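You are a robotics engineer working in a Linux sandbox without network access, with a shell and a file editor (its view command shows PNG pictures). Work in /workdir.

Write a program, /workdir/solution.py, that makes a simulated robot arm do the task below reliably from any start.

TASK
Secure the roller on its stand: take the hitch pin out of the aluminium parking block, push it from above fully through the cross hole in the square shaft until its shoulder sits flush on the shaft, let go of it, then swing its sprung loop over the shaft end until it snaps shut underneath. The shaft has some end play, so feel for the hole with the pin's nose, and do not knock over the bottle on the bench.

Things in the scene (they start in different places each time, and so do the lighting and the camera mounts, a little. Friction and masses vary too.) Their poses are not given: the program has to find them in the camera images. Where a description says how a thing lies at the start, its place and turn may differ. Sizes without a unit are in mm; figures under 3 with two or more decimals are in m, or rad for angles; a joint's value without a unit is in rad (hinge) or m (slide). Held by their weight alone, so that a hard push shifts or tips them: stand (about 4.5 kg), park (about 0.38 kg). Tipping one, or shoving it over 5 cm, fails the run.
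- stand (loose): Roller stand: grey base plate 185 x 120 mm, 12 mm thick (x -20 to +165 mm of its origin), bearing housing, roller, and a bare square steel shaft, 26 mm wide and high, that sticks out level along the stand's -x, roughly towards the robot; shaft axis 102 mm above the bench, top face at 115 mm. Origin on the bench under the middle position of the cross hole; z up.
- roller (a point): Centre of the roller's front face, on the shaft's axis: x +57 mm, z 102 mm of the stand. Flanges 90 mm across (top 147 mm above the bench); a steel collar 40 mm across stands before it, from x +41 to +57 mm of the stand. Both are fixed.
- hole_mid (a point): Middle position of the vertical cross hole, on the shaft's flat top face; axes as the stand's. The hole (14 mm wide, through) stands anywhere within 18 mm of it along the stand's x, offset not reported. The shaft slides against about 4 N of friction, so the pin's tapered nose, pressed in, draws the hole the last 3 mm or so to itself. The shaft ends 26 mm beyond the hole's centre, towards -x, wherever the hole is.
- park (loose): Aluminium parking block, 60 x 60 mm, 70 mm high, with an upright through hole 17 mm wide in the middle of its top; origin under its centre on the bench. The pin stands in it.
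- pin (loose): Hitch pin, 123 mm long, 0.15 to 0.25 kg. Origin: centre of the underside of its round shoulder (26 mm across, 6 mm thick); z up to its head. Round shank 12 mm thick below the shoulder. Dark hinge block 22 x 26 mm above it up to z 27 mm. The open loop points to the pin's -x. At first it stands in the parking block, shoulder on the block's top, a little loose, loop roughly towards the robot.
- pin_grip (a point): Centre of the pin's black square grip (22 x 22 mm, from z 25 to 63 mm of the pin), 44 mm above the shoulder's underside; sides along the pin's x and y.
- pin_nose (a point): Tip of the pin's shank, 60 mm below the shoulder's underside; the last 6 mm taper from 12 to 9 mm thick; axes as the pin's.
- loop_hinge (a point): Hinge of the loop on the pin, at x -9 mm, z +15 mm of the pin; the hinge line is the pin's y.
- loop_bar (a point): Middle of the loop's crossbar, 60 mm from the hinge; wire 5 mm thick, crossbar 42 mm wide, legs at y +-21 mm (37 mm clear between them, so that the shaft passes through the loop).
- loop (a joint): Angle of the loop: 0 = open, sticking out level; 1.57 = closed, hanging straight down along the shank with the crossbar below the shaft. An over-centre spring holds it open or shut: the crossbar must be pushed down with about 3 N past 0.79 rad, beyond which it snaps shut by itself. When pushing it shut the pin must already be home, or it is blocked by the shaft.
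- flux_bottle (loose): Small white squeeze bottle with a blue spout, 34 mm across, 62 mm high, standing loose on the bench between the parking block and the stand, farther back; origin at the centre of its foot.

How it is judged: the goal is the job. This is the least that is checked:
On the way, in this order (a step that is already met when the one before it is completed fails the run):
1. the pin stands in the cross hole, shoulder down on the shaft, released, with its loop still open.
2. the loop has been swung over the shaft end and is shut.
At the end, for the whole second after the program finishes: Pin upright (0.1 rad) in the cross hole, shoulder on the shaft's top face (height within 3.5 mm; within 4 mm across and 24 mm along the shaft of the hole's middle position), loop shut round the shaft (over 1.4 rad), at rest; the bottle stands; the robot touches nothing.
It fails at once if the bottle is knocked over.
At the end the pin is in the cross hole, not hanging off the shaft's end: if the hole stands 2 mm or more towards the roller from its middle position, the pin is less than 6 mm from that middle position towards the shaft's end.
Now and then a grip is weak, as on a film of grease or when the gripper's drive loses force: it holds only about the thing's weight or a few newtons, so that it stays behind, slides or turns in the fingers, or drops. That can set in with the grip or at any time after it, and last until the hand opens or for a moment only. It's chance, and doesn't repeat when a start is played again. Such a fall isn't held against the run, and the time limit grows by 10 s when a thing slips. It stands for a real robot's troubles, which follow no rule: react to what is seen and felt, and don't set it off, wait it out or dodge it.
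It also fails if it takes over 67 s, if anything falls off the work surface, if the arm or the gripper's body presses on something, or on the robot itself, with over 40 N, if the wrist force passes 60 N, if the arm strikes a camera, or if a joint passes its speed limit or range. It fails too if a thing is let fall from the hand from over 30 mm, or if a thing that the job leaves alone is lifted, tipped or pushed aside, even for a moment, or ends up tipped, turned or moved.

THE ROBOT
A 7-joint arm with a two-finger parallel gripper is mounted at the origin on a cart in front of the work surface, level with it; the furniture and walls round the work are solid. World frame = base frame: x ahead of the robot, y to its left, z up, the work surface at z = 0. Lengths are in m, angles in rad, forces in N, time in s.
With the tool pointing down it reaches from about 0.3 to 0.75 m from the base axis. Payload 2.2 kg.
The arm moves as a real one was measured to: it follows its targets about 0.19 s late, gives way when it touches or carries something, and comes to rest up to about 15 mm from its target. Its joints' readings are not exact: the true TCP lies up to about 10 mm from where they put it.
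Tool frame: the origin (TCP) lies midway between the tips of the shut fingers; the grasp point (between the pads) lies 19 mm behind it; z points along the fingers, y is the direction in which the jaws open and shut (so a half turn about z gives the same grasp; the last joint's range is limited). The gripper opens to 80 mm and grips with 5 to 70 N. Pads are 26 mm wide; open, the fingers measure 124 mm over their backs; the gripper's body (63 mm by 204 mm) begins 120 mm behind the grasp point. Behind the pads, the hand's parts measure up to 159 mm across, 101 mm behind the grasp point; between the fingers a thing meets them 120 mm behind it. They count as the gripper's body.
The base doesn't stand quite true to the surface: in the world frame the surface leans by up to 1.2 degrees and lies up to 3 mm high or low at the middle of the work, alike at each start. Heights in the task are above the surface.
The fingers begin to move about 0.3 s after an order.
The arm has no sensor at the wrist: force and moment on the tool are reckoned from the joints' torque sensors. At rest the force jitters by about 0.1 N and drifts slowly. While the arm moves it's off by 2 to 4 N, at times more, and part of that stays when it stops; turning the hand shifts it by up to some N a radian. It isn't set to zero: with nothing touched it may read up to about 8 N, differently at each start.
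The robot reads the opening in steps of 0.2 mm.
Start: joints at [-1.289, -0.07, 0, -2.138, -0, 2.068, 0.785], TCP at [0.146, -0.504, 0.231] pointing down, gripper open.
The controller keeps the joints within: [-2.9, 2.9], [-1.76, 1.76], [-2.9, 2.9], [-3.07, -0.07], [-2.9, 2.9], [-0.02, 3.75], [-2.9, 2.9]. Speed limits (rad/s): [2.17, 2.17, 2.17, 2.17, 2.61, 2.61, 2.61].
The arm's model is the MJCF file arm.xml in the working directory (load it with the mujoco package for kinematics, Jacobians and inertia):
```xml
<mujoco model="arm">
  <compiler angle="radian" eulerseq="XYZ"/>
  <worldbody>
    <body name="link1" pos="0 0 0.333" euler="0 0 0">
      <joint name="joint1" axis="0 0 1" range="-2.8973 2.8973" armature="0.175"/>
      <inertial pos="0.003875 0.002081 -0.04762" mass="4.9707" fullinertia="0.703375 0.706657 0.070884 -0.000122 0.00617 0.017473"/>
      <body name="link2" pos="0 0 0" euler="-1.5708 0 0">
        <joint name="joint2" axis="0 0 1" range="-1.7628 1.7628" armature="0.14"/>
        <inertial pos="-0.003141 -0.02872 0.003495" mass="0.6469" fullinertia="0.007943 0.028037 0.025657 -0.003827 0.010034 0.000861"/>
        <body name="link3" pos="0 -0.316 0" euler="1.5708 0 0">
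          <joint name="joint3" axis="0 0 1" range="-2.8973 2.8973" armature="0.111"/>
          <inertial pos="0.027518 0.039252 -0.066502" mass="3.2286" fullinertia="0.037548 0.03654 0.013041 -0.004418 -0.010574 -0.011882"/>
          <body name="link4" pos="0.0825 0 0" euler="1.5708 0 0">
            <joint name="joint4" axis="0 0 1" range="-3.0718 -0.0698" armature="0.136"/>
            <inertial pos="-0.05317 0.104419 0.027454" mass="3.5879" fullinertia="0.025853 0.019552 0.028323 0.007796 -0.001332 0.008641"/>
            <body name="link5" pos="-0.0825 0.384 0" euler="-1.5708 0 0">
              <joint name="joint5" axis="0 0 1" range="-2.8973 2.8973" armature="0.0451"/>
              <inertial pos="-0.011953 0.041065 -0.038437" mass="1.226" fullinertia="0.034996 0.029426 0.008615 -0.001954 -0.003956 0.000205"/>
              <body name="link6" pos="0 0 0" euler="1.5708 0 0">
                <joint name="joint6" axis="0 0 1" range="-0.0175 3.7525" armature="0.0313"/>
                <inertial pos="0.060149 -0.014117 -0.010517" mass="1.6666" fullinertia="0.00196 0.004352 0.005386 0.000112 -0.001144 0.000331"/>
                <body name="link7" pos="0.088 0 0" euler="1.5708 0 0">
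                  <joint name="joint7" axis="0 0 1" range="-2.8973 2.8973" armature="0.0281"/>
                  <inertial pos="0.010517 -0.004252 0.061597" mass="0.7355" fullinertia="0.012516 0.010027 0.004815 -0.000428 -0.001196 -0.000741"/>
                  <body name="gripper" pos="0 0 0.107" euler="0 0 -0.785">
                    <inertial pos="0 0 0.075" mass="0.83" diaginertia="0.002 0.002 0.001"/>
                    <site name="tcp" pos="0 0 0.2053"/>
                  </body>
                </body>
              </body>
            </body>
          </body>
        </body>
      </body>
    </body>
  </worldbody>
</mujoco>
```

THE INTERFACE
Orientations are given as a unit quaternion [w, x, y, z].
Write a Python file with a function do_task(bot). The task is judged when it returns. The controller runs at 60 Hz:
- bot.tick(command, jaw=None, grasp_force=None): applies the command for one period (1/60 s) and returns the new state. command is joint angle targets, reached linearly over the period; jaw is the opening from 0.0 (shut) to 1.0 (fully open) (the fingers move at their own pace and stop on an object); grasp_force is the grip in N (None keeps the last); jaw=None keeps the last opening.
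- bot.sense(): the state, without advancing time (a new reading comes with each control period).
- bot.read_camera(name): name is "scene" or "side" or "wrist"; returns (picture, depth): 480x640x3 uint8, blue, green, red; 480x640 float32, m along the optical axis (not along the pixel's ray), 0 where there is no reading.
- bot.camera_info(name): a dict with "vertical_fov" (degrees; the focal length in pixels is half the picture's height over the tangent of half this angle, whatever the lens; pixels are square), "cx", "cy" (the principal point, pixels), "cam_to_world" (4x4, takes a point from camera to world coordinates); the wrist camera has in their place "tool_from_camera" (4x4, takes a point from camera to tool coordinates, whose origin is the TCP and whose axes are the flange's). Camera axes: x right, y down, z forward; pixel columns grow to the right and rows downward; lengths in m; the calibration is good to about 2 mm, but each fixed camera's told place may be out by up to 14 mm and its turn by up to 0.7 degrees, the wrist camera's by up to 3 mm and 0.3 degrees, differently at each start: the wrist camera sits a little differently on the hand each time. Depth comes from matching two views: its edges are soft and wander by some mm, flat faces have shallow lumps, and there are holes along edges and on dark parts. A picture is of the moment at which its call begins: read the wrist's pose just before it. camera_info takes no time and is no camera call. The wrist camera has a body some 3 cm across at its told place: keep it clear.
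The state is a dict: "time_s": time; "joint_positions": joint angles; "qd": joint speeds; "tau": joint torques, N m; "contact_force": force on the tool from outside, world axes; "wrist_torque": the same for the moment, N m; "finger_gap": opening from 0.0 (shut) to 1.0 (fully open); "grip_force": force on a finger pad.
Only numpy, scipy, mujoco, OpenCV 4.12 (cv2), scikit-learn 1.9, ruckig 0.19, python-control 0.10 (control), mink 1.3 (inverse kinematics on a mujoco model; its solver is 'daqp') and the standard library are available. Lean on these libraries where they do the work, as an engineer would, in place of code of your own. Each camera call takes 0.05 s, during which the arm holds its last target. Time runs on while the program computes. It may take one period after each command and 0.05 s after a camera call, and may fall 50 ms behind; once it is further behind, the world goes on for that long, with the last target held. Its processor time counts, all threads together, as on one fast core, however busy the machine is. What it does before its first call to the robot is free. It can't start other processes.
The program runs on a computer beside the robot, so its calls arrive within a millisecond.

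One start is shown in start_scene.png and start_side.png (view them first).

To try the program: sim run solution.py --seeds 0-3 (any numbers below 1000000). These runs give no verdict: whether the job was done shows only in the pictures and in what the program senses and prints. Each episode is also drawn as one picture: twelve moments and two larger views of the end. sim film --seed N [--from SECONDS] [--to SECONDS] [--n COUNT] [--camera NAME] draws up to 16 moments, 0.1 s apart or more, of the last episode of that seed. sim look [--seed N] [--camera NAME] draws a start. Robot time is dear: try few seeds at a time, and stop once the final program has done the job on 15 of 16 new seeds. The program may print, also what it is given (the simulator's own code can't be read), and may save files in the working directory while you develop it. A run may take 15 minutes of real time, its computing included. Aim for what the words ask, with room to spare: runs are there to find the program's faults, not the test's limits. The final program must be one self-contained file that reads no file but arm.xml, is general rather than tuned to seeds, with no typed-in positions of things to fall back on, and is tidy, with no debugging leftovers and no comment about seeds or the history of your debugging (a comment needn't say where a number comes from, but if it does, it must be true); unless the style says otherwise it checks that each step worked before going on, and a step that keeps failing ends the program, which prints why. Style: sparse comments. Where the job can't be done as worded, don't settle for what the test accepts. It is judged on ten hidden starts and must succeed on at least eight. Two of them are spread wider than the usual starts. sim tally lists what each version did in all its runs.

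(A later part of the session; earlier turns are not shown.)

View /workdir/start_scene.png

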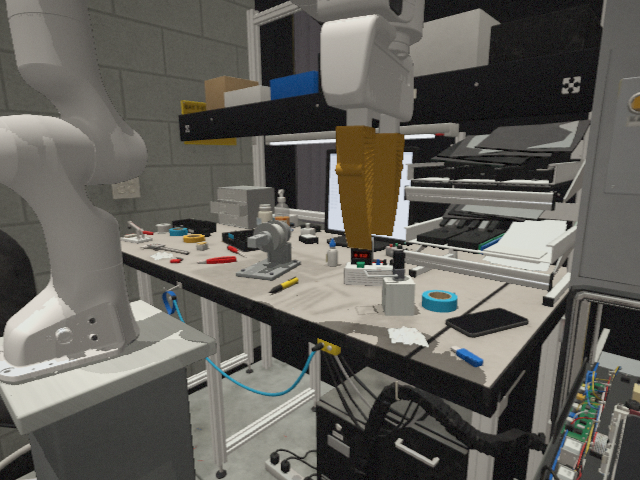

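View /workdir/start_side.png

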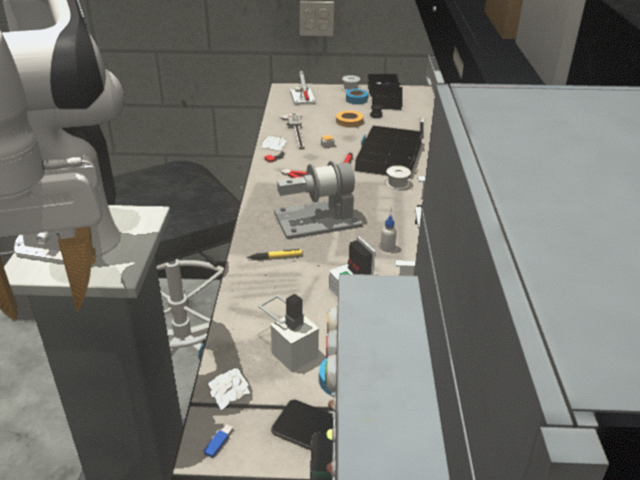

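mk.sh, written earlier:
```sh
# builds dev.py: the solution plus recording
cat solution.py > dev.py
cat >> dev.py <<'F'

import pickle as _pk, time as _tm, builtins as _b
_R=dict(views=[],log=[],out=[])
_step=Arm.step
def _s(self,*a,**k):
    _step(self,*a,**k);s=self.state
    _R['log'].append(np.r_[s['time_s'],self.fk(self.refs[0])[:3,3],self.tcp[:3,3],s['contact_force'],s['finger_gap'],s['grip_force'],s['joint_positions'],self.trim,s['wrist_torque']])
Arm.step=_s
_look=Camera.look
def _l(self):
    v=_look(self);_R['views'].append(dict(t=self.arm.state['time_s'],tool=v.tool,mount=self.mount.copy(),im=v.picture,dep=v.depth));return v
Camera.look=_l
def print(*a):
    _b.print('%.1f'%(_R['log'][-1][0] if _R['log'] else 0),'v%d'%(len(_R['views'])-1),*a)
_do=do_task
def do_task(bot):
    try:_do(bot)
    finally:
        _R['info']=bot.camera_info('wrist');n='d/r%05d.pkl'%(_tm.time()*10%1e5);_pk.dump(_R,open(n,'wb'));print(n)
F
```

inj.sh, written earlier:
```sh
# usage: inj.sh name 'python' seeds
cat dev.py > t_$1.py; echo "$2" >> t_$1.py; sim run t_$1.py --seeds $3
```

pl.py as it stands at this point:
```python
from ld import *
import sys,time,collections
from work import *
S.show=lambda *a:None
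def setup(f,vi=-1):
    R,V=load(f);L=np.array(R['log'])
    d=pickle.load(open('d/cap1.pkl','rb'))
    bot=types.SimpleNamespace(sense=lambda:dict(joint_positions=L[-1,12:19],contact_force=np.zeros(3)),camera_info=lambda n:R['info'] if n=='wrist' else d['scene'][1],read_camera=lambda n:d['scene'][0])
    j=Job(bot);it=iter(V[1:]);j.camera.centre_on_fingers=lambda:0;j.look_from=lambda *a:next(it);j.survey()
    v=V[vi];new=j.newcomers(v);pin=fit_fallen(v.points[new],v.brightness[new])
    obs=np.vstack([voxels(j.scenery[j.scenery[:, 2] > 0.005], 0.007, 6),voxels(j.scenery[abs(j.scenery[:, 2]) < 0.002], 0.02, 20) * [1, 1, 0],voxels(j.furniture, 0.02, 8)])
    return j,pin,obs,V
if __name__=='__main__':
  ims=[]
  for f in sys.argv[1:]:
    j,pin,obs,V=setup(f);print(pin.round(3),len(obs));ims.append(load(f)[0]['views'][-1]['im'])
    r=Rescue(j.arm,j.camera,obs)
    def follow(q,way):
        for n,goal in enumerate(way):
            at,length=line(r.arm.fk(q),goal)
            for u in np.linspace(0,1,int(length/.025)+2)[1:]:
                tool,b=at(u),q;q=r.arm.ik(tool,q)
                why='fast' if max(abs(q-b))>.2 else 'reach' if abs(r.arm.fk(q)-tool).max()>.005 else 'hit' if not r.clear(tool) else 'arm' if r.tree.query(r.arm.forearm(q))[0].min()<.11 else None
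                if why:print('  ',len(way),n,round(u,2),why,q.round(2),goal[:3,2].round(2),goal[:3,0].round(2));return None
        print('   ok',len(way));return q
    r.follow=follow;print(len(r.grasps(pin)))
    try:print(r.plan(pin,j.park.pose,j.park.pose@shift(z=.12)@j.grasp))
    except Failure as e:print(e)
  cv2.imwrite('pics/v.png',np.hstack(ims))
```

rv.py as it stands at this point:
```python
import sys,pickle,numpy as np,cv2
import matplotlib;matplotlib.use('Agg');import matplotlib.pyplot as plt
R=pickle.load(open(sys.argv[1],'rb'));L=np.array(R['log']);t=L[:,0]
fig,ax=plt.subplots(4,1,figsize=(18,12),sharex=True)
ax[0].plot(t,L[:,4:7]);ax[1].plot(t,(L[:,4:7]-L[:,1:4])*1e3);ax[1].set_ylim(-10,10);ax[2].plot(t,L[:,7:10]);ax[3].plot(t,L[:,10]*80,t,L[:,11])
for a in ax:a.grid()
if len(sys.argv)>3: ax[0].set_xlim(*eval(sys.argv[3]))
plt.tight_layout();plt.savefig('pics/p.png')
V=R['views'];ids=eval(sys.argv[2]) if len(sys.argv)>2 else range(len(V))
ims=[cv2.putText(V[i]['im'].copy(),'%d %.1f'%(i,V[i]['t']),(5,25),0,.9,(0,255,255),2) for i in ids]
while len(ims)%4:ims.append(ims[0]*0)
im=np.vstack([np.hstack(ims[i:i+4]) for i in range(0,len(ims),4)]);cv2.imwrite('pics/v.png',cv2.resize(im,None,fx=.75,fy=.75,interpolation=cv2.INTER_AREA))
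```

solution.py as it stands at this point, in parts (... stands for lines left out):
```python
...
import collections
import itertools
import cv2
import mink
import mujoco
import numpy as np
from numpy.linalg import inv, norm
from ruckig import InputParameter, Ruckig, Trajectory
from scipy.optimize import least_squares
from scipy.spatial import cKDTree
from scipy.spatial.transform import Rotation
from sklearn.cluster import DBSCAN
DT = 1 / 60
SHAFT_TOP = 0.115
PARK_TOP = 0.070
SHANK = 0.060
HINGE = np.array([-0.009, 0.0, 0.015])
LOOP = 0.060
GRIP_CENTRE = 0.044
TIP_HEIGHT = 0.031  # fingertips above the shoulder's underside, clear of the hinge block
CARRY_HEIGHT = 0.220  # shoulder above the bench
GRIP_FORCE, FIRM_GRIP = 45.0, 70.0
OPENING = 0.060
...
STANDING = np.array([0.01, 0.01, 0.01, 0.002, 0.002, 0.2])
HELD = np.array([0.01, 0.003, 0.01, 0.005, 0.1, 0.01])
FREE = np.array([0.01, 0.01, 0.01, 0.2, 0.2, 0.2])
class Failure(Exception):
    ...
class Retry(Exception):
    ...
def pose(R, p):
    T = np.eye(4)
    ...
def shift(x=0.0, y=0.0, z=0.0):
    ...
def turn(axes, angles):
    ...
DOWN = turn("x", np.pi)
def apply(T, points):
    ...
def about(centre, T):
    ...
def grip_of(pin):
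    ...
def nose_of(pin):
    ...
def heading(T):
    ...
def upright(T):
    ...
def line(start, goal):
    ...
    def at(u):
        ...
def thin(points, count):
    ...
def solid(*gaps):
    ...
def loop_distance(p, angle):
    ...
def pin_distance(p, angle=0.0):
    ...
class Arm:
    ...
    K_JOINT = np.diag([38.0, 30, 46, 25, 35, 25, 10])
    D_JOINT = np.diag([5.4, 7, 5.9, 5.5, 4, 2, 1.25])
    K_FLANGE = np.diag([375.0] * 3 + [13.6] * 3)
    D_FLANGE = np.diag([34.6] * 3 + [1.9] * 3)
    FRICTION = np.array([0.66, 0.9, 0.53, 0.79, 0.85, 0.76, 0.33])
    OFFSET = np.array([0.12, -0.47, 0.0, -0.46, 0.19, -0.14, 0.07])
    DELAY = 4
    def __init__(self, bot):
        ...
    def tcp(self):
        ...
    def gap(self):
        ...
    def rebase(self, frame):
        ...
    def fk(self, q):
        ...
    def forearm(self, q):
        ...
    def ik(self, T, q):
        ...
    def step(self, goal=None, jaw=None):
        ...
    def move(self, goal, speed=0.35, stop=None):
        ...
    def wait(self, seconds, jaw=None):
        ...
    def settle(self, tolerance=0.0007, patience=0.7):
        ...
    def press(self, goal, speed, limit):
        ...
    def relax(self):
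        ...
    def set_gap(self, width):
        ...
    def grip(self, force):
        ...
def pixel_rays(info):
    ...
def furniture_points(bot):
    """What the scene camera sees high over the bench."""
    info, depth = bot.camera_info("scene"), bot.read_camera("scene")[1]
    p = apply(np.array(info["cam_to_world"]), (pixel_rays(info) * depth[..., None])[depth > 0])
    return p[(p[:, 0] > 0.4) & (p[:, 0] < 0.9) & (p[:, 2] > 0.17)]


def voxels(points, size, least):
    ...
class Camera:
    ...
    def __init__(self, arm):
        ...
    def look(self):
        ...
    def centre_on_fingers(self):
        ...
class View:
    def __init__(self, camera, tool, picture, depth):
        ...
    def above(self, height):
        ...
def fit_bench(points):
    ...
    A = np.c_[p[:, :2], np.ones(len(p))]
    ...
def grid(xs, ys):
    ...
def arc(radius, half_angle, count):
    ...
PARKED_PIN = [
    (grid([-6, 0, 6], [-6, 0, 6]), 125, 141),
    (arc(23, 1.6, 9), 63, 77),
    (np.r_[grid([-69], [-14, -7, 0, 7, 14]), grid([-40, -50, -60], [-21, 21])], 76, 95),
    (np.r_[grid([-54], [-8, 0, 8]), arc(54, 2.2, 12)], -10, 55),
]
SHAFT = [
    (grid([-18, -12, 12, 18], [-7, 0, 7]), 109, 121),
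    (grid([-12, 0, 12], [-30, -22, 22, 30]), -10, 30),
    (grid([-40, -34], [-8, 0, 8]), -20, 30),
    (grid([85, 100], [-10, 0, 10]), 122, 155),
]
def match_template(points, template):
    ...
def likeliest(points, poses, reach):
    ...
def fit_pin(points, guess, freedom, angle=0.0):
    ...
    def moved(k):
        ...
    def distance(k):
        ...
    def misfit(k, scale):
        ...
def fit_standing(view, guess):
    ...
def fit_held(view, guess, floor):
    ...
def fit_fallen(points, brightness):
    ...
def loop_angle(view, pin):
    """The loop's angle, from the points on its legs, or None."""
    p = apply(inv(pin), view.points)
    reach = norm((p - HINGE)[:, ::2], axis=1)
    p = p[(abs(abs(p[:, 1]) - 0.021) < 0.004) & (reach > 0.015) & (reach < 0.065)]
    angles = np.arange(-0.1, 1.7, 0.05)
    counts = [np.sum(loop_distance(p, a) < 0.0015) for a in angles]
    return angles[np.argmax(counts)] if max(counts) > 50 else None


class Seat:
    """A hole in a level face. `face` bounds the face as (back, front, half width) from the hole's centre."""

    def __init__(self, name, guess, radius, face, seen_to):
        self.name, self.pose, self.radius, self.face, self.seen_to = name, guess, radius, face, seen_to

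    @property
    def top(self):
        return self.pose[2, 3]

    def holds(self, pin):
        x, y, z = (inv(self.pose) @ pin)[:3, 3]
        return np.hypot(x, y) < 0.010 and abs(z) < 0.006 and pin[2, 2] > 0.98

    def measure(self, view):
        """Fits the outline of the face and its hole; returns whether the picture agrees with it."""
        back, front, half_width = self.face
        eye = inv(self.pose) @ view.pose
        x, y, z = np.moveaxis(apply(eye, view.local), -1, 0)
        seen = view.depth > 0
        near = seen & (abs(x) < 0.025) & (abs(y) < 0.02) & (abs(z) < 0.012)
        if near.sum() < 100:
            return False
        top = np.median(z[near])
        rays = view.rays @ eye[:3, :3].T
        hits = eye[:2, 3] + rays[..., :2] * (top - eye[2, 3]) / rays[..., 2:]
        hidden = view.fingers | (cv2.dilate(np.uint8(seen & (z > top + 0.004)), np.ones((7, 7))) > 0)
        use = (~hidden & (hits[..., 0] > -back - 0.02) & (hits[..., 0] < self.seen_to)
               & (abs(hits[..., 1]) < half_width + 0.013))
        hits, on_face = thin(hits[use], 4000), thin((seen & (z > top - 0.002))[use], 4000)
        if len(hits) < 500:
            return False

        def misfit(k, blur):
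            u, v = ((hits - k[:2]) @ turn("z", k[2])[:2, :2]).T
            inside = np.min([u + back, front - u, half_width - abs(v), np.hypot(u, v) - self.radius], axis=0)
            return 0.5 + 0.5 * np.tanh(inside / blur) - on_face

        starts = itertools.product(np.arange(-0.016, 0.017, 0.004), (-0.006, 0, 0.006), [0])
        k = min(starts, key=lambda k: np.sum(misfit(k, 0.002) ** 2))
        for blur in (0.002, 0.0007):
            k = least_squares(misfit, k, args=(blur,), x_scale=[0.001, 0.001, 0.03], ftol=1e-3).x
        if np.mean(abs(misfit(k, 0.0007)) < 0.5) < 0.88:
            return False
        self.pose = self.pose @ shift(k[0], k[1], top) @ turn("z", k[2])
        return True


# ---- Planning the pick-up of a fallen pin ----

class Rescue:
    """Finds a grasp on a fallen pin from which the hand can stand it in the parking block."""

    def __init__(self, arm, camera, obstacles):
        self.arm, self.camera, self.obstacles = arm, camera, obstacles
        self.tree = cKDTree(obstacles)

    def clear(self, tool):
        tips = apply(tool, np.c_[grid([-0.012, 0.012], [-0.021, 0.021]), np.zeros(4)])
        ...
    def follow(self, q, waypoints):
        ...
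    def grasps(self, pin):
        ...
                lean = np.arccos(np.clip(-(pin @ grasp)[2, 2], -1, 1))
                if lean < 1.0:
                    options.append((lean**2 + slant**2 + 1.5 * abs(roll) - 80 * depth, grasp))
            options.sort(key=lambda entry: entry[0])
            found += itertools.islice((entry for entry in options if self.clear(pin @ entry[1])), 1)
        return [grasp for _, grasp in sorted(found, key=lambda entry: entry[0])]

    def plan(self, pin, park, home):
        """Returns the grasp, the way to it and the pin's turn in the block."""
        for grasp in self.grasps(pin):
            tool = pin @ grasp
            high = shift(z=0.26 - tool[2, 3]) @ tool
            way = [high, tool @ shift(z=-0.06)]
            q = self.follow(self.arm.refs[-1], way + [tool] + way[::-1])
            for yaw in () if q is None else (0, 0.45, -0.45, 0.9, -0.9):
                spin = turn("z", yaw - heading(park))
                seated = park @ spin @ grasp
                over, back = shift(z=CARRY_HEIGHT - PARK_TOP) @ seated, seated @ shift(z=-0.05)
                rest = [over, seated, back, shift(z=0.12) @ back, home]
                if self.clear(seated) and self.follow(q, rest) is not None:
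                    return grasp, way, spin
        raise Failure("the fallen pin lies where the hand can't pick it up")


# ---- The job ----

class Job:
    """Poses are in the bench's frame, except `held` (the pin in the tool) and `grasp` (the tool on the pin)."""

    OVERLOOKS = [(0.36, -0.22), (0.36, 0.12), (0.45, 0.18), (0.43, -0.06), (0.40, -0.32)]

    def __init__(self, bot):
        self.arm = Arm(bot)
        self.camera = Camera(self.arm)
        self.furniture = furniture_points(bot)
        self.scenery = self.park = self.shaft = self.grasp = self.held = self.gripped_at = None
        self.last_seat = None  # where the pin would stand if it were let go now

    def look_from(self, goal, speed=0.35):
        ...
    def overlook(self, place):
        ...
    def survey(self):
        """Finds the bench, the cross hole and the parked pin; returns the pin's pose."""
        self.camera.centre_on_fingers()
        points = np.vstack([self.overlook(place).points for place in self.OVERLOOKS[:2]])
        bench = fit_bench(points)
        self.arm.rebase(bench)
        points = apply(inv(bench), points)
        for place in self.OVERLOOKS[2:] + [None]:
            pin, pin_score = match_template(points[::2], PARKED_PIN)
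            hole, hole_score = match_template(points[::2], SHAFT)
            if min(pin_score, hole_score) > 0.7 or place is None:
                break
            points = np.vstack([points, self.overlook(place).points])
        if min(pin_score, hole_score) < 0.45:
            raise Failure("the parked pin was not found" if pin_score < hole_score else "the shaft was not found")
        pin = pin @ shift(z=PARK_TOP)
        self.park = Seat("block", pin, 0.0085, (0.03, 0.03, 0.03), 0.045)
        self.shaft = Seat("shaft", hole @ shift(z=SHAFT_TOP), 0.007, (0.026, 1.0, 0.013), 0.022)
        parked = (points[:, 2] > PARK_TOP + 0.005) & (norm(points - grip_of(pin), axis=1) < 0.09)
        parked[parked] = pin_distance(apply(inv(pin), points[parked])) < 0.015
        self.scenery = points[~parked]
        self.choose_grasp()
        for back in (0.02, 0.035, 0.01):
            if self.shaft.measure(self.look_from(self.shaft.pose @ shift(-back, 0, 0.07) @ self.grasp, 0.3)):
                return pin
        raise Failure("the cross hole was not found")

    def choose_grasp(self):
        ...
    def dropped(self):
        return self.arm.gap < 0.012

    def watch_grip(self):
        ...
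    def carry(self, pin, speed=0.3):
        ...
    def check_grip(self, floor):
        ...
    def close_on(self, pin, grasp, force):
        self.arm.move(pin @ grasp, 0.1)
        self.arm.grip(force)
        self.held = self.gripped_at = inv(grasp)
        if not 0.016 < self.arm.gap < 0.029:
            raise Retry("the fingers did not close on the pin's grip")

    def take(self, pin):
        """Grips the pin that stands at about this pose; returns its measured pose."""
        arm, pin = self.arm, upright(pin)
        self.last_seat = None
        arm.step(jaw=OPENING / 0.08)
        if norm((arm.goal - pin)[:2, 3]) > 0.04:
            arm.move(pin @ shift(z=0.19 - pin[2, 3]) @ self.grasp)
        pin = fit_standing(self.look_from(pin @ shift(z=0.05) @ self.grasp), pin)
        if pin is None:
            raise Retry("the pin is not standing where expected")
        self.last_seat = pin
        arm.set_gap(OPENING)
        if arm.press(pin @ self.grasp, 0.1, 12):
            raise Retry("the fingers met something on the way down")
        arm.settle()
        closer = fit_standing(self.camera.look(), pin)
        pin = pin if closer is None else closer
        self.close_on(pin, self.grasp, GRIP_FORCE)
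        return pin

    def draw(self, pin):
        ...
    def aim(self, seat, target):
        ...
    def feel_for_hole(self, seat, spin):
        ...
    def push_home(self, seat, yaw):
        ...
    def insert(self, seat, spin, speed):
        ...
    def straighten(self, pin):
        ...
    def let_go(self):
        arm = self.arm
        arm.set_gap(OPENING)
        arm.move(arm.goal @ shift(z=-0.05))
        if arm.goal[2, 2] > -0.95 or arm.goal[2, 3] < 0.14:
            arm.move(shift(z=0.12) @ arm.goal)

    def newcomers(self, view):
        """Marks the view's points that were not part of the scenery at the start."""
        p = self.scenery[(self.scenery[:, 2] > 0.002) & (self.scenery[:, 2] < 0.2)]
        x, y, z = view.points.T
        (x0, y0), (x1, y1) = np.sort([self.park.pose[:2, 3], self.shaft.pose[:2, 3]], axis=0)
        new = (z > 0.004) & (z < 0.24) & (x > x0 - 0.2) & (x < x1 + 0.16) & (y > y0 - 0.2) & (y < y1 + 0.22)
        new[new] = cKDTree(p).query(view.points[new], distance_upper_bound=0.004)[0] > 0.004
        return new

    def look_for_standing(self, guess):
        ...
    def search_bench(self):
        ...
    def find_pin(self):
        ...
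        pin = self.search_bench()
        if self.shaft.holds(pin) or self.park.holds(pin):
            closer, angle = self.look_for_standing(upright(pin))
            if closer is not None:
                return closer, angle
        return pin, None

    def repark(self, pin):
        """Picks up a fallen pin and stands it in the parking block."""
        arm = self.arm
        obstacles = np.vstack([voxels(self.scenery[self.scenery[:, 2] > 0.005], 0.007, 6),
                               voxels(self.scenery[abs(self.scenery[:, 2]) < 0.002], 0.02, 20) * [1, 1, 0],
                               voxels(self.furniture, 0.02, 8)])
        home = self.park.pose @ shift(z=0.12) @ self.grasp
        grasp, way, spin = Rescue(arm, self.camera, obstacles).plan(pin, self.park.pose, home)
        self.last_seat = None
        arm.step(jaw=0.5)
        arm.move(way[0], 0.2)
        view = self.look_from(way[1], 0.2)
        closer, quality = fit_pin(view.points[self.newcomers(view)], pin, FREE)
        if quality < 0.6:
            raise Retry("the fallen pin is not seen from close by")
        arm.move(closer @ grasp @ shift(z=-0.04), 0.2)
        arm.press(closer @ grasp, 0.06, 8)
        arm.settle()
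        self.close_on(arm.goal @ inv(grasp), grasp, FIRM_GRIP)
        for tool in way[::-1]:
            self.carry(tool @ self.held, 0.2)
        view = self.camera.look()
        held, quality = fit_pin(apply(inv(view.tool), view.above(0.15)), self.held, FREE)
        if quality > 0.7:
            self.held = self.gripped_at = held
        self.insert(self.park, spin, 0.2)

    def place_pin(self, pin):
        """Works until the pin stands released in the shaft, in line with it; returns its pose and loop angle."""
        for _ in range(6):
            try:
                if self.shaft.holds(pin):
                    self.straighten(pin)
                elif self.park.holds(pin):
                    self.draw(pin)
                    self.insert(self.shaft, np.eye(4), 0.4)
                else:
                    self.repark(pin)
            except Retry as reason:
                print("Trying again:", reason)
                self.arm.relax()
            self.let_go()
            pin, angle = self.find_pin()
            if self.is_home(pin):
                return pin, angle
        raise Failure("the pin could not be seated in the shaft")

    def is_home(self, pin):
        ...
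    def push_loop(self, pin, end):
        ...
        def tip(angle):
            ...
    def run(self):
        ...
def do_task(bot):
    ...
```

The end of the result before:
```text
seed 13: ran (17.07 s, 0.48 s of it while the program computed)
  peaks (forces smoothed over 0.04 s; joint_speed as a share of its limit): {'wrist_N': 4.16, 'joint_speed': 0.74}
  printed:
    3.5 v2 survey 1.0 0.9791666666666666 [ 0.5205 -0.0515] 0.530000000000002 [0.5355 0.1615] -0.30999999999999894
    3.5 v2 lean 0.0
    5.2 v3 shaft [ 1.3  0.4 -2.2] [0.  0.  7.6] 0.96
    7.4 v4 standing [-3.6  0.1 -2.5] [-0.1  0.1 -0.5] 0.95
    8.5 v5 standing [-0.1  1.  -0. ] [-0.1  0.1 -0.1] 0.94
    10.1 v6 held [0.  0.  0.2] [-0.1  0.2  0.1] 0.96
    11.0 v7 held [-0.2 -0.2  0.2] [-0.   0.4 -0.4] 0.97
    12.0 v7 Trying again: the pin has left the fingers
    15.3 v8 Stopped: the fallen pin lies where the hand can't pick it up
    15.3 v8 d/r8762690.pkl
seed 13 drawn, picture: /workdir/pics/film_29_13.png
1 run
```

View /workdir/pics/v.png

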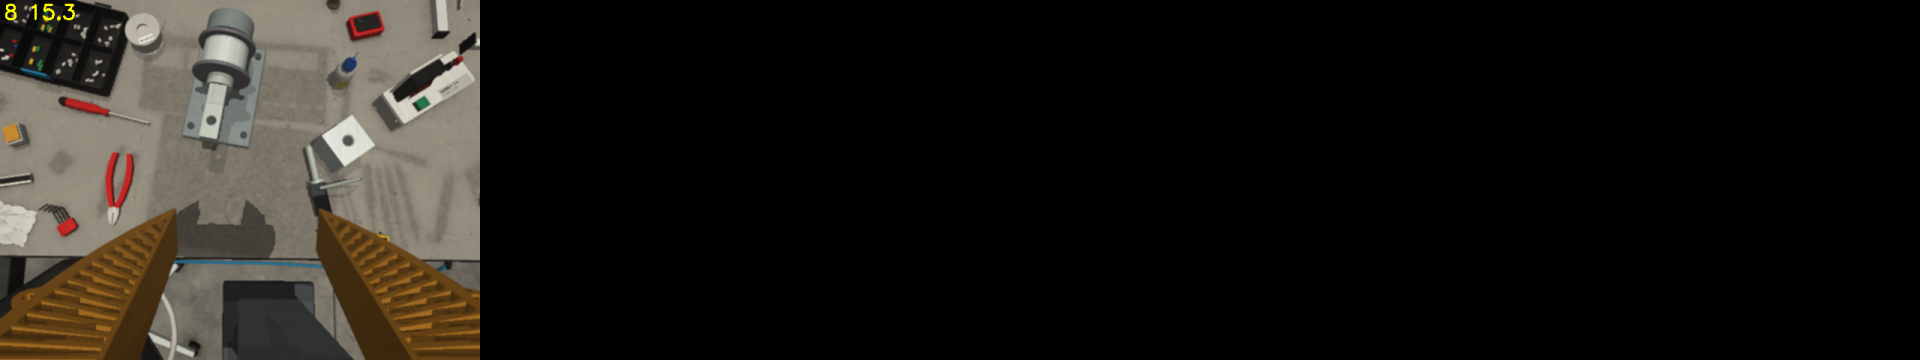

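```bash
cd /workdir; python pl.py d/r8762690.pkl d/r8273820.pkl | cut -c1-150
```

```text
survey 1.0 0.9791666666666666 [ 0.5205 -0.0515] 0.530000000000002 [0.5355 0.1615] -0.30999999999999894
lean 0.0
[[-0.183  0.13  -0.974  0.463]
 [ 0.881 -0.418 -0.222 -0.01 ]
 [-0.437 -0.899 -0.038  0.017]
 [ 0.     0.     0.     1.   ]] 8890
0
the fallen pin lies where the hand can't pick it up
survey 0.8712121212121212 1.0 [ 0.4785 -0.2375] -0.7299999999999993 [0.4515 0.1705] -0.30999999999999894
lean 0.0
[[ 0.009 -0.985  0.174  0.515]
 [ 0.178  0.173  0.969  0.053]
 [-0.984  0.022  0.176  0.015]
 [ 0.     0.     0.     1.   ]] 8840
2
   ok 5
   5 0 0.7 hit [-0.59 -0.43  0.   -2.78  1.75  2.32  1.41] [ 1. -0. -0.] [-0.  0. -1.]
   ok 5
   5 0 0.7 hit [-0.59 -0.43  0.   -2.78  1.75  2.32 -1.73] [ 1. -0. -0.] [ 0. -0.  1.]
   5 0 0.45 hit [-0.44 -0.33  0.   -2.52  1.    2.19 -1.32] [ 0.9   0.43 -0.  ] [ 0. -0.  1.]
   5 0 0.48 fast [-0.11 -0.55  0.   -2.79  1.43  2.89 -1.31] [ 0.9  -0.43 -0.  ] [ 0. -0.  1.]
   5 0 0.5 hit [-0.56 -0.14  0.   -2.32  0.93  1.91 -1.42] [ 0.62  0.78 -0.  ] [0. 0. 1.]
   5 0 0.45 fast [ 0.19 -0.52 -0.05 -2.86  1.21  3.31 -0.93] [ 0.62 -0.78 -0.  ] [ 0. -0.  1.]
the fallen pin lies where the hand can't pick it up
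```

```bash
cd /workdir; python - <<'E'
s=open('work.py').read()
s=s.replace('''    p = apply(np.array(info["cam_to_world"]), (pixel_rays(info) * depth[..., None])[depth > 0])
''','''    smooth = (depth > 0) & (cv2.morphologyEx(depth, cv2.MORPH_GRADIENT, np.ones((3, 3))) < 0.04)
    p = apply(np.array(info["cam_to_world"]), (pixel_rays(info) * depth[..., None])[smooth])
''')
a=s.index("        obstacles = np.vstack(");b=s.index("        home = self.park")
s=s[:a]+s[b:]
s=s.replace("Rescue(arm, self.camera, obstacles)","Rescue(arm, self.camera, self.obstacles(view, pin))")
s=s.replace('''        """Picks up a fallen pin and stands it in the parking block."""
        arm = self.arm
''','''        """Picks up a fallen pin and stands it in the parking block."""
        arm = self.arm
        view = self.look_from(shift(min(pin[0, 3] - 0.05, 0.52), pin[1, 3], 0.26) @ turn("y", -0.25) @ DOWN)
        pin = self.refit_fallen(view, pin)
''')
a=s.index("        view = self.look_from(way[1], 0.2)");b=s.index("        arm.move(closer @ grasp @ shift(z=-0.04)")
s=s[:a]+"        closer = self.refit_fallen(self.look_from(way[1], 0.2), pin)\n"+s[b:]
s=s.replace('''    def repark(self, pin):''','''    def refit_fallen(self, view, pin):
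        closer, quality = fit_pin(view.points[self.newcomers(view)], pin, FREE)
        show('closer', inv(pin) @ closer, quality) #D
        if quality < 0.6:
            raise Retry("the fallen pin is not seen from close by")
        return closer

    def obstacles(self, view, pin):
        """Everything but the pin. Low things are taken from the new view, as the fall may have moved them."""
        p = view.above(0.005)
        p = p[pin_distance(apply(inv(pin), p)) > 0.012]
        heights = self.scenery[:, 2]
        return np.vstack([voxels(p, 0.007, 15), voxels(self.scenery[heights > 0.03], 0.007, 8),
                          voxels(self.scenery[abs(heights) < 0.002], 0.02, 20) * [1, 1, 0],
                          voxels(self.furniture, 0.02, 6)])

    def repark(self, pin):''')
open('work.py','w').write(s)
s=open('pl.py').read()
a=s.index("    obs=");b=s.index("    return j,pin")
s=s[:a]+"    obs=j.obstacles(v,pin)\n"+s[b:]
s=s.replace("print(pin.round(3),len(obs))","print(pin[:3].round(2).T[2:].ravel())").replace("print(r.plan(pin,j.park.pose,j.park.pose@shift(z=.12)@j.grasp))","r.plan(pin,j.park.pose,j.park.pose@shift(z=.12)@j.grasp)")
open('pl.py','w').write(s)
E
python pl.py d/r8762690.pkl d/r8273820.pkl d/r8620294.pkl d/r8620767.pkl d/r8272842.pkl | cut -c1-150
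python - <<'E'
from pl import *
import matplotlib;matplotlib.use('Agg');import matplotlib.pyplot as plt
j,pin,o,V=setup('d/r8273820.pkl');fig,ax=plt.subplots(1,2,figsize=(18,9));o=o[np.argsort(o[:,2])]
ax[0].scatter(-o[:,1],o[:,0],c=o[:,2],s=4,cmap='turbo',vmax=.3);ax[1].scatter(o[:,0],o[:,2],c=o[:,1],s=3);plt.tight_layout();plt.savefig('pics/p.png')
E
```

View /workdir/pics/p.png

```text
survey 1.0 0.9791666666666666 [ 0.5205 -0.0515] 0.530000000000002 [0.5355 0.1615] -0.30999999999999894
lean 0.0
[-0.97 -0.22 -0.04  0.46 -0.01  0.02]
6
   5 0 1.0 fast [ 0.31 -0.95 -0.37 -2.95 -0.75  2.54  1.02] [ 0.57 -0.09 -0.82] [0.8  0.31 0.52]
   5 0 1.0 fast [-1.01 -1.55  0.94 -2.89  1.33  1.94  2.78] [ 0.57 -0.09 -0.82] [-0.8  -0.31 -0.52]
   5 1 0.75 fast [ 0.12 -0.46 -0.14 -2.95 -0.71  2.78  1.15] [ 0.34 -0.17 -0.92] [0.92 0.27 0.29]
   5 0 1.0 reach [-1.35 -1.64  0.96 -2.64  1.22  1.58  2.78] [ 0.34 -0.17 -0.92] [-0.92 -0.27 -0.29]
   ok 5
   5 0 0.91 fast [-1.44 -1.63  1.01 -2.41  1.06  1.45  2.63] [ 0.09 -0.24 -0.97] [-0.97 -0.22 -0.04]
the fallen pin lies where the hand can't pick it up
survey 0.8712121212121212 1.0 [ 0.4785 -0.2375] -0.7299999999999993 [0.4515 0.1705] -0.30999999999999894
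lean 0.0
[0.17 0.97 0.18 0.51 0.05 0.01]
2
   ok 5
   5 0 0.7 hit [-0.59 -0.43  0.   -2.78  1.75  2.32  1.41] [ 1. -0. -0.] [-0.  0. -1.]
   ok 5
   5 0 0.7 hit [-0.59 -0.43  0.   -2.78  1.75  2.32 -1.73] [ 1. -0. -0.] [ 0. -0.  1.]
   5 0 0.5 hit [-0.5  -0.32  0.   -2.53  1.09  2.16 -1.4 ] [ 0.9   0.43 -0.  ] [ 0. -0.  1.]
   5 0 0.48 fast [-0.11 -0.55  0.   -2.79  1.43  2.89 -1.31] [ 0.9  -0.43 -0.  ] [ 0. -0.  1.]
   5 0 0.5 hit [-0.56 -0.14  0.   -2.32  0.93  1.91 -1.42] [ 0.62  0.78 -0.  ] [0. 0. 1.]
   5 0 0.45 fast [ 0.19 -0.52 -0.05 -2.86  1.21  3.31 -0.93] [ 0.62 -0.78 -0.  ] [ 0. -0.  1.]
the fallen pin lies where the hand can't pick it up
survey 1.0 0.9791666666666666 [ 0.5205 -0.0515] 0.530000000000002 [0.5355 0.1615] -0.30999999999999894
lean 0.0
[-1.   -0.02 -0.04  0.42  0.06  0.02]
6
   5 0 0.81 reach [-0.66 -1.64  0.9  -2.89  1.06  1.96  2.78] [ 0.54 -0.21 -0.82] [-0.84 -0.14 -0.52]
   5 1 0.11 fast [ 0.77 -0.99 -0.34 -2.95 -0.97  2.17  1.74] [ 0.54 -0.21 -0.82] [0.84 0.14 0.52]
   ok 5
   ok 5
survey 0.8712121212121212 1.0 [ 0.4785 -0.2375] -0.8699999999999994 [0.4515 0.1705] -0.30999999999999894
lean 0.0
[ 0.31  0.95 -0.04  0.51  0.03  0.02]
0
the fallen pin lies where the hand can't pick it up
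survey 0.9444444444444444 1.0 [ 0.5205 -0.0515] 0.46000000000000174 [0.5325 0.1585] -0.16999999999999882
lean 0.0
[ 0.78 -0.62 -0.04  0.52  0.07  0.02]
0
the fallen pin lies where the hand can't pick it up
survey 0.8712121212121212 1.0 [ 0.4785 -0.2375] -0.7299999999999993 [0.4515 0.1705] -0.30999999999999894
lean 0.0
```

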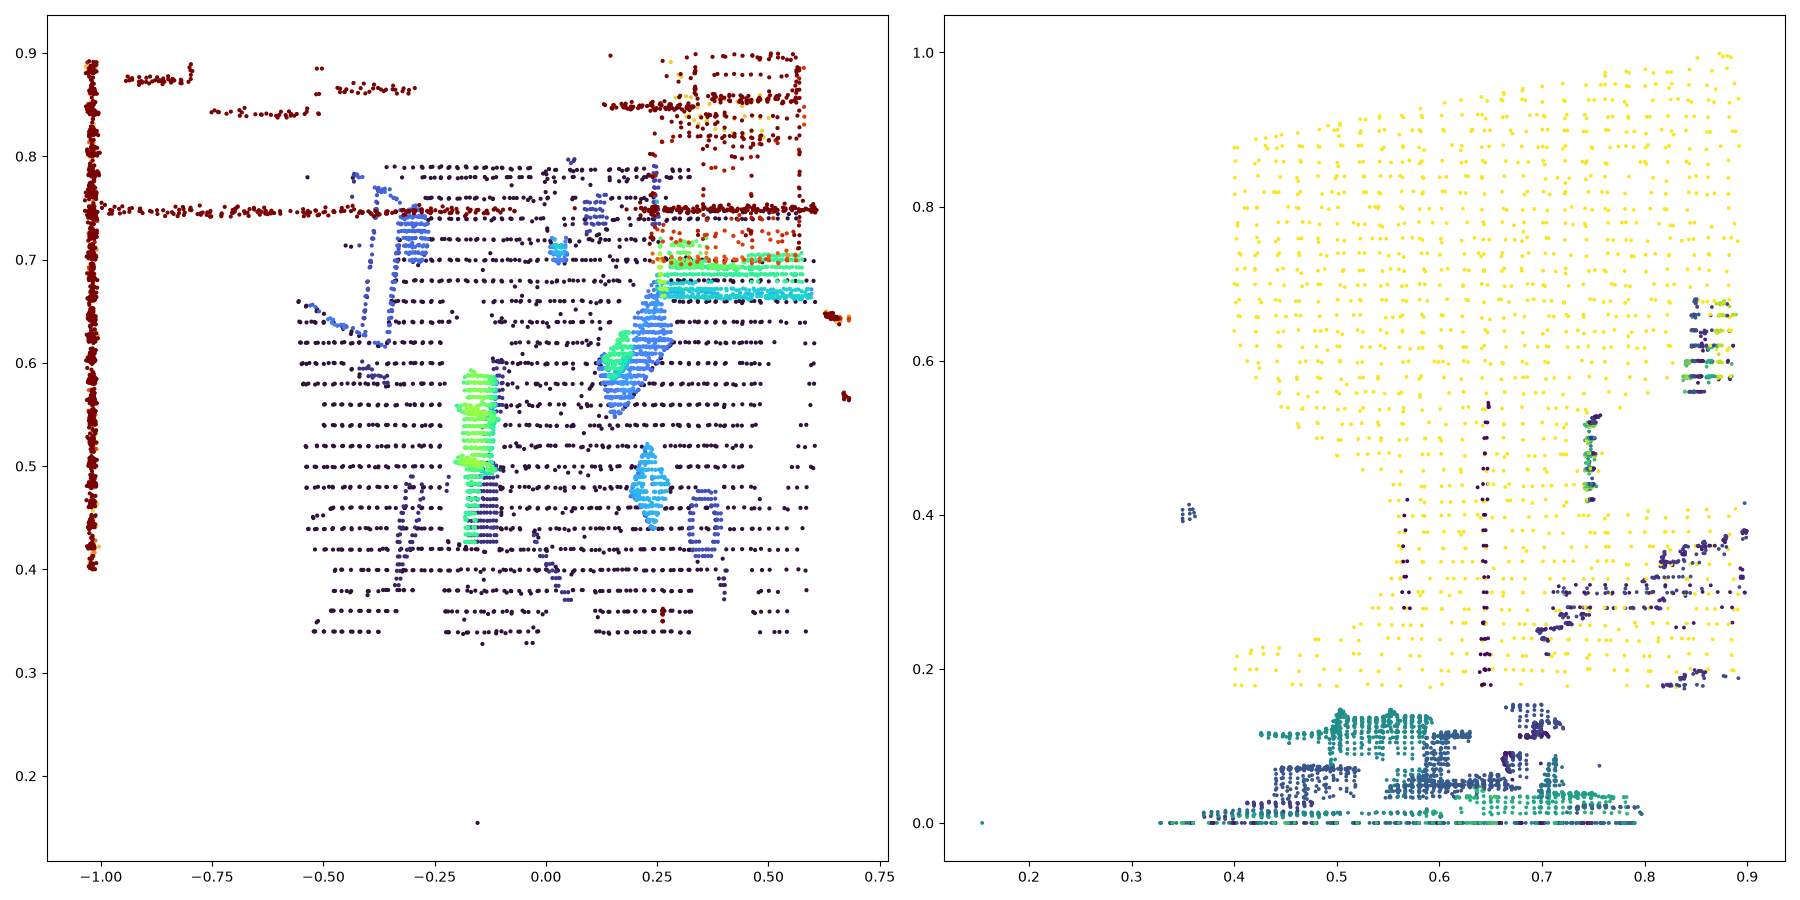

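```bash
cd /workdir; python - <<'E'
s=open('work.py').read()
s=s.replace("(p[:, 0] > 0.4) & (p[:, 0] < 0.9)","(p[:, 0] > 0.53) & (p[:, 0] < 0.9)")
s=s.replace("        self.furniture = furniture_points(bot)\n        self.scenery =","        self.furniture = self.scenery =")
s=s.replace("        bench = fit_bench(points)\n","        self.furniture = furniture_points(self.arm.bot)\n        bench = fit_bench(points)\n")
s=s.replace("self.scenery = points[~parked]","self.scenery = points[~parked & (points[:, 2] < 0.2)]")
s=s.replace("p = self.scenery[(self.scenery[:, 2] > 0.002) & (self.scenery[:, 2] < 0.2)]","p = self.scenery[self.scenery[:, 2] > 0.002]")
s=s.replace("        p = p[pin_distance(apply(inv(pin), p)) > 0.012]","        p = p[(p[:, 2] < 0.2) & (pin_distance(apply(inv(pin), p)) > 0.012)]")
s=s.replace('can stand it in the parking block."""\n\n    def __init__','can stand it in a seat."""\n\n    def __init__')
a=s.index("    def plan(self, pin, park, home)");b=s.index("# ---- The job")
s=s[:a]+'''    @staticmethod
    def approach(tool):
        near = tool @ shift(z=-0.06)
        return [shift(z=0.23 - near[2, 3]) @ near, near]

    def visit(self, q, tool):
        way = self.approach(tool)
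        return self.follow(q, way + [tool] + way[::-1])

    def plan_standing(self, pin, seats, top_grasp, tries=8):
        """A grasp, a seat and the pin's turn in it, or None."""
        for grasp in self.grasps(pin)[:tries]:
            q = self.visit(self.arm.refs[-1], pin @ grasp)
            for yaw, seat in () if q is None else itertools.product((0, 0.5, -0.5, 0.9, -0.9), seats):
                spin = turn("z", yaw)
                seated = seat.pose @ spin @ grasp
                back = seated @ shift(z=-0.05)
                rest = [shift(z=CARRY_HEIGHT - seat.top) @ seated, seated, back, shift(z=0.08) @ back,
                        seat.pose @ spin @ shift(-0.025, 0, 0.055) @ top_grasp]
                if abs(heading(seat.pose @ spin)) < 1.2 and self.clear(seated) and self.follow(q, rest) is not None:
                    return grasp, seat, spin
        return None

    def plan_shifting(self, pin, seats, top_grasp):
        """A grasp on the shank and an open place from which the pin can be stood up, or None."""
        bearing = np.arctan2(pin[1, 2], pin[0, 2])
        things = cKDTree(self.obstacles[self.obstacles[:, 2] > 0.004, :2])
        bench = cKDTree(self.obstacles[self.obstacles[:, 2] == 0, :2])
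        outline = np.array([[0, 0, -SHANK], [0, 0, 0], [0, 0, 0.063], HINGE - [LOOP, 0, 0]])
        places = []
        for x, y, yaw in itertools.product(np.arange(0.42, 0.61, 0.03), np.arange(-0.39, 0.4, 0.03), np.arange(2, 7)):
            place = shift(x, y) @ turn("z", yaw * np.pi / 4 - bearing) @ shift(*-pin[:2, 3]) @ pin
            spots = apply(place, outline)[:, :2]
            if bench.query(spots)[0].max() < 0.02 and spots[:, 0].min() > 0.39:
                room = things.query(spots)[0]
                places.append((room.min() + 0.5 * room[2] - 0.03 * norm(place[:2, 3] - pin[:2, 3]), room.min(), place))
        places = [place for _, room, place in sorted(places, key=lambda entry: -entry[0]) if room > 0.025]
        reachable = []
        for along, flip in itertools.product((-0.02, -0.04), (0, np.pi)):
            x, y, z = pin[:3, 3] + along * pin[:3, 2]
            tool = shift(x, y, max(z - 0.01, 0.003)) @ turn("z", bearing + flip) @ DOWN
            q = self.visit(self.arm.refs[-1], tool)
            if q is not None:
                reachable.append((inv(pin) @ tool, q))
        for place in places[:15]:
            grasp = next((grasp for grasp, q in reachable if self.visit(q, place @ grasp) is not None), None)
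            if grasp is not None and self.plan_standing(place, seats, top_grasp, tries=3):
                return grasp, place
        return None


'''+s[b:]
a=s.index("    def repark(self, pin)");b=s.index("    def place_pin")
s=s[:a]+'''    def lift_fallen(self, pin, grasp):
        arm, way = self.arm, Rescue.approach(pin @ grasp)
        arm.step(jaw=0.5)
        arm.move(way[0], 0.3)
        pin = self.refit_fallen(self.look_from(way[1], 0.3), pin)
        arm.move(pin @ grasp @ shift(z=-0.02), 0.2)
        arm.press(pin @ grasp, 0.06, 8)
        self.close_on(pin, grasp, FIRM_GRIP)
        for tool in way[::-1]:
            self.carry(tool @ self.held)

    def rescue(self, pin):
        """Stands a fallen pin in a seat or, if it lies too cramped for that, lays it down in the open."""
        view = self.look_from(shift(min(pin[0, 3] - 0.05, 0.52), pin[1, 3], 0.26) @ turn("y", -0.25) @ DOWN)
        self.last_seat = None
        pin = self.refit_fallen(view, pin)
        planner, seats = Rescue(self.arm, self.camera, self.obstacles(view, pin)), (self.shaft, self.park)
        if plan := planner.plan_standing(pin, seats, self.grasp):
            grasp, seat, spin = plan
            show('stand in ' + seat.name, grasp, heading(spin)) #D
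            self.lift_fallen(pin, grasp)
            view = self.camera.look()
            held, quality = fit_pin(apply(inv(view.tool), view.above(0.15)), self.held, FREE)
            show('rescued', inv(self.held) @ held, quality) #D
            if quality > 0.7:
                self.held = self.gripped_at = held
            self.insert(seat, spin, 0.25)
        elif plan := planner.plan_shifting(pin, seats, self.grasp):
            grasp, place = plan
            show('shift to', place, 0) #D
            self.lift_fallen(pin, grasp)
            self.carry(Rescue.approach(place @ grasp)[0] @ self.held)
            self.carry(shift(z=0.02) @ place)
            self.arm.press(shift(z=-0.004) @ place @ grasp, 0.05, 5)
            self.arm.relax()
        else:
            raise Failure("the fallen pin lies where the hand can't pick it up")

'''+s[b:]
s=s.replace("self.repark(pin)","self.rescue(pin)")
s=s.replace("return self.arm.gap < 0.012","return self.arm.gap < 0.006").replace("if not 0.016 < self.arm.gap < 0.029:","if self.dropped() or self.arm.gap > 0.029:").replace("did not close on the pin's grip","did not close on the pin")
s=s.replace('''        arm.set_gap(OPENING)
        arm.move(arm.goal @ shift(z=-0.05))
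        if arm.goal[2, 2] > -0.95 or arm.goal[2, 3] < 0.14:
            arm.move(shift(z=0.12) @ arm.goal)''','''        arm.set_gap(0.04)
        arm.move(arm.goal @ shift(z=-0.05))
        if arm.goal[2, 2] > -0.95 or arm.goal[2, 3] < 0.14:
            arm.move(shift(z=0.08) @ arm.goal)
        arm.step(jaw=OPENING / 0.08)''')
open('work.py','w').write(s)
E
cat > pl2.py <<'E'
from pl import *
for f in sys.argv[1:]:
    j,pin,obs,V=setup(f);r=Rescue(j.arm,j.camera,obs);seats=(j.shaft,j.park)
    j.arm.refs.append(r.follow(j.arm.refs[-1],[shift(min(pin[0, 3] - 0.05, 0.52), pin[1, 3], 0.26) @ turn("y", -0.25) @ DOWN]))
    t=time.time();p=r.plan_standing(pin,seats,j.grasp);print(' STAND',p and (p[0][:3,2].round(2),p[1].name,heading(p[2])),time.time()-t)
    t=time.time();p=r.plan_shifting(pin,seats,j.grasp);print(' SHIFT',p and p[1][:3,2:].T.round(2).ravel(),time.time()-t)
E
python pl2.py d/r8762690.pkl d/r8273820.pkl d/r8620294.pkl d/r8620767.pkl d/r8272842.pkl
```

```text
survey 1.0 0.9791666666666666 [ 0.5205 -0.0515] 0.530000000000002 [0.5355 0.1615] -0.30999999999999894
lean 0.0
 STAND (array([ 0.2 ,  0.98, -0.  ]), 'shaft', np.float64(-0.5)) 0.12529468536376953
 SHIFT None 0.11951279640197754
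survey 0.8712121212121212 1.0 [ 0.4785 -0.2375] -0.7299999999999993 [0.4515 0.1705] -0.30999999999999894
lean 0.0
 STAND (array([ 1.,  0., -0.]), 'block', np.float64(0.9)) 0.20199060440063477
 SHIFT [-0.7  -0.7   0.18  0.51 -0.06  0.01] 0.38219404220581055
survey 1.0 0.9791666666666666 [ 0.5205 -0.0515] 0.530000000000002 [0.5355 0.1615] -0.30999999999999894
lean 0.0
 STAND (array([ 0.19,  0.95, -0.26]), 'shaft', np.float64(0.0)) 0.0846703052520752
 SHIFT [-0.   -1.   -0.04  0.42 -0.39  0.02] 0.24323749542236328
survey 0.8712121212121212 1.0 [ 0.4785 -0.2375] -0.8699999999999994 [0.4515 0.1705] -0.30999999999999894
lean 0.0
 STAND None 0.029050350189208984
 SHIFT [-0.71 -0.71 -0.04  0.54 -0.03  0.02] 0.2929108142852783
survey 0.9444444444444444 1.0 [ 0.5205 -0.0515] 0.46000000000000174 [0.5325 0.1585] -0.16999999999999882
lean 0.0
 STAND None 0.03010869026184082
 SHIFT [-0.71 -0.71 -0.04  0.45  0.21  0.02] 0.3528740406036377
```

```bash
cd /workdir; python - <<'E'
s=open('work.py').read()
s=s.replace('''        for x, y, yaw in itertools.product(np.arange(0.42, 0.61, 0.03), np.arange(-0.39, 0.4, 0.03), np.arange(2, 7)):
''','''        right, left = sorted(seat.pose[1, 3] for seat in seats)
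        xs, ys = np.arange(0.42, 0.61, 0.03), np.arange(right - 0.12, left + 0.13, 0.03)
        for x, y, yaw in itertools.product(xs, ys, range(2, 7)):
''').replace("        arm.set_gap(0.04)\n","        arm.set_gap(0.044)\n")
open('work.py','w').write(s)
E
sh mk.sh; sh inj.sh drop "T=15
$(cat drop.txt)" 13,16 | grep -v fallen\ [0-9] | tee o.txt
```

```text
seed 13: stopped at 61.70 s: the program stopped with an error, or used up its computing time (61.7 s, 0.8 s of it while the program computed)
  peaks (forces smoothed over 0.04 s; joint_speed as a share of its limit): {'wrist_N': 10.6, 'joint_speed': 0.74}
  printed:
    Traceback (most recent call last):
      File "/workdir/t_drop.py", line 1005, in do_task
        _R['info']=bot.camera_info('wrist');n='d/r%07d.pkl'%(_tm.time()*1000%1e7);_pk.dump(_R,open(n,'wb'));print(n)
                                                                                  ~~~~~~~~^^^^^^^^^^^^^^^^^
    OSError: [Errno 27] File too large
    3.5 v2 survey 0.9545454545454546 1.0 [ 0.5205 -0.0545] 0.46000000000000174 [0.5325 0.1615] -0.23999999999999888
    3.5 v2 lean 0.0
    5.2 v3 shaft [ 4.2  0.9 -2.2] [0.  0.  3.5] 0.97
    7.3 v4 standing [-2.4  2.7 -2.5] [-0.2  0.1  3.5] 0.95
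    8.4 v5 standing [ 0.   0.6 -0. ] [-0.1  0.  -0.5] 0.93
    10.1 v6 held [0.  0.1 0.2] [-0.1 -0.   0.4] 0.96
    11.0 v7 held [-0.1 -0.5  0.2] [-0.   0.3 -0.2] 0.96
    12.1 v7 Trying again: the pin has left the fingers
    16.7 v9 closer [-0.5 -0.3  0.5] [-0.3 -0.1  1.1] 0.79
    16.7 v9 stand in shaft [ 1.6  7.8 43. ] [-60.8  74.3  60.8] -0.5
    19.1 v10 closer [2.8 0.  0.9] [-0.1 -0.3  0.5] 0.91
    22.8 v11 rescued [-0.   0.2  1.1] [ 0.4 -0.2 -1.1] 0.96
    26.7 v12 held [-0.2 -0.5 -0.3] [-0.5  0.1 -0. ] 0.97
    27.9 v13 held [-0.  -0.6 -0.3] [-0.5  0.1 -0.1] 0.97
    27.9 v13 shaft [-37.5  -0.5  -3.7] [ 0.   0.  -6.1] 0.92
    27.9 v13 nose [32.2 22.1 11.7]
    28.7 v14 held [-0.1 -0.5 -0.3] [-0.5  0.   0. ] 0.97
    28.7 v14 shaft [23.2 -0.9 -1.9] [ 0.   0.  11.3] 0.91
    28.7 v14 nose [-21.9  -6.2  10.2]
    30.0 v15 held [-0.1 -0.5 -0.3] [-0.5  0.1 -0. ] 0.98
    30.0 v15 shaft [ 2.3 -5.4 -0.6] [ 0.   0.  -5.2] 0.8
    30.0 v15 nose [ 0.5 -0.7  7.5]
    31.1 v16 held [-0.6 -1.2 -0.2] [-1.4  0.7 -0.1] 0.97
    31.1 v16 probe [3.1 1.8 1.2]
    32.5 v17 held [-0.3 -0.6 -0.3] [-0.6  0.2  0.1] 0.96
    32.5 v17 shaft [ 1.9 -6.2 -0.5] [ 0.   0.  -4.7] 0.79
    32.5 v17 nose [0.9 1.2 7.5]
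    33.9 v18 held [ 0.2  0.4 -0.3] [0.8 0.  0. ] 0.98
    33.9 v18 probe [  6.9   2.7 -15.8]
    35.7 v19 held [-0.9 -1.7 -0.1] [-2.1  0.9 -0. ] 0.97
    36.3 v19 height 0.0006664942308634014
    41.1 v20 standing [11.  10.4  5.7] [-0.1 -0.2 -0.7] 0.9
    41.1 v20 loop 0.0 933
    42.5 v21 closer [0.4 0.9 0.7] [ 0.2 -0.2 -0.2] 0.83
    42.5 v21 stand in shaft [ 0.  0. 31.] [180.   0.   0.] 0.0
    44.5 v22 closer [ 0.2 -1.4 -1.1] [-0.4 -0.2  0.2] 0.92
    47.7 v23 rescued [-0.5 -0.3  0.7] [-0.1  0.3 -0.2] 0.96
    48.8 v24 held [-0.   0.1 -0. ] [ 0.1 -0.   0.5] 0.96
    50.0 v25 held [-0.   0.7  0. ] [-0.1  0.   0.1] 0.83
    50.0 v25 shaft [15.4  2.7  5.2] [ 0.   0.  -2.5] 0.95
    50.0 v25 nose [-15.   -2.8   2. ]
    50.7 v26 held [-0.1  0.  -0. ] [0.  0.2 0.2] 0.96
    50.7 v26 shaft [ 0.5 -0.3  0.1] [ 0.   0.  -1.4] 0.95
    50.7 v26 nose [-0.7 -0.2  8.2]
    52.1 v27 held [-0.1  0.7 -0. ] [-0.1 -0.   0.4] 0.96
    52.1 v27 probe [ -0.9   0.3 -18.7]
    53.6 v28 held [-0.3 -0.4 -0. ] [-0.   0.3  0.3] 0.97
    54.0 v28 height 7.307656456992384e-05
    55.9 v29 standing [-1.1  0.1  0.2] [-0.1 -0.2 -0. ] 0.94
    55.9 v29 loop 0.0 862
    61.6 v30 standing [-2.   0.4  0.2] [-0.  -0.2  0.7] 0.96
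    61.6 v30 loop 1.55 226
    61.6 v30 The pin is seated and its loop is shut.
seed 16: ran (61.32 s, 2.07 s of it while the program computed)
  peaks (forces smoothed over 0.04 s; joint_speed as a share of its limit): {'wrist_N': 6.95, 'joint_speed': 0.74}
  printed:
    3.5 v2 survey 0.8434343434343434 1.0 [ 0.4785 -0.2405] -0.8699999999999994 [0.4515 0.1675] -0.30999999999999894
    3.5 v2 lean 0.0
    5.0 v3 shaft [-2.6  0.5 -0.1] [ 0.   0.  10.6] 0.96
    7.7 v4 standing [-2.8  4.8 -0.2] [-0.2 -0.3  7.9] 0.93
    8.8 v5 standing [-0.3 -0.4 -0. ] [-0.1 -0.2 -0.4] 0.95
    10.4 v6 held [0.3 0.4 0.5] [-0.2 -0.4 -0.3] 0.96
    11.3 v7 held [ 0.2 -0.3  0.5] [-0.1 -0.3 -0.2] 0.96
    12.4 v7 Trying again: the pin has left the fingers
    17.6 v9 closer [ 0.5 -0.4 -0.2] [ 0.1  0.4 -1.1] 0.82
    17.6 v9 shift to [540.  -25.4  16.6] [ 96.4 -15.3 -54.9] 0
    20.7 v10 closer [-1.3 -1.1  1.6] [ 0.1  0.1 -0.4] 0.94
    35.6 v12 closer [ 0.6 -0.7 -0. ] [-0.1  0.5 -0.4] 0.83
    35.6 v12 stand in shaft [ 0.2 -0.8 41.4] [ 79.9  97.8 -46.2] 0.0
    38.3 v13 closer [ 2.3 -3.7  4.8] [-0.5  0.4 -0.4] 0.93
    42.0 v14 rescued [-1.4  0.4 -0.3] [-0.5  0.9  1.7] 0.95
    44.7 v15 held [-0.1  0.4 -0.3] [ 0.3  0.1 -0. ] 0.97
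    45.9 v16 held [ 0.   0.4 -0.3] [ 0.3  0.2 -0. ] 0.97
    45.9 v16 shaft [1.9 3.9 0. ] [0.  0.  1.2] 0.95
    45.9 v16 nose [-1.9 -3.8  7. ]
    46.4 v17 held [-0.1  0.4 -0.2] [0.3 0.2 0. ] 0.96
    46.4 v17 shaft [-0.   0.1  0. ] [0.  0.  0.6] 0.95
    46.4 v17 nose [-0.1 -0.1  8.1]
    47.8 v18 held [-0.1  0.3 -0.3] [0.2 0.2 0.1] 0.97
    47.8 v18 probe [ -0.1  -0.9 -16.9]
    49.2 v19 held [-0.1  0.3 -0.3] [0.2 0.4 0.2] 0.98
    49.6 v19 height 0.0008979378821518669
    54.2 v20 standing [-2.6 -3.6  0.1] [-0.1 -0.1 -2.1] 0.94
    54.2 v20 loop 0.0 825
    59.9 v21 standing [-3.  -4.2  0.2] [-0.  -0.2 -2.3] 0.95
    59.9 v21 loop 1.55 236
    59.9 v21 The pin is seated and its loop is shut.
    59.9 v21 d/r8991473.pkl
seed 13 drawn, picture: /workdir/pics/film_31_13.png
seed 16 drawn, picture: /workdir/pics/film_31_16.png
2 run
```

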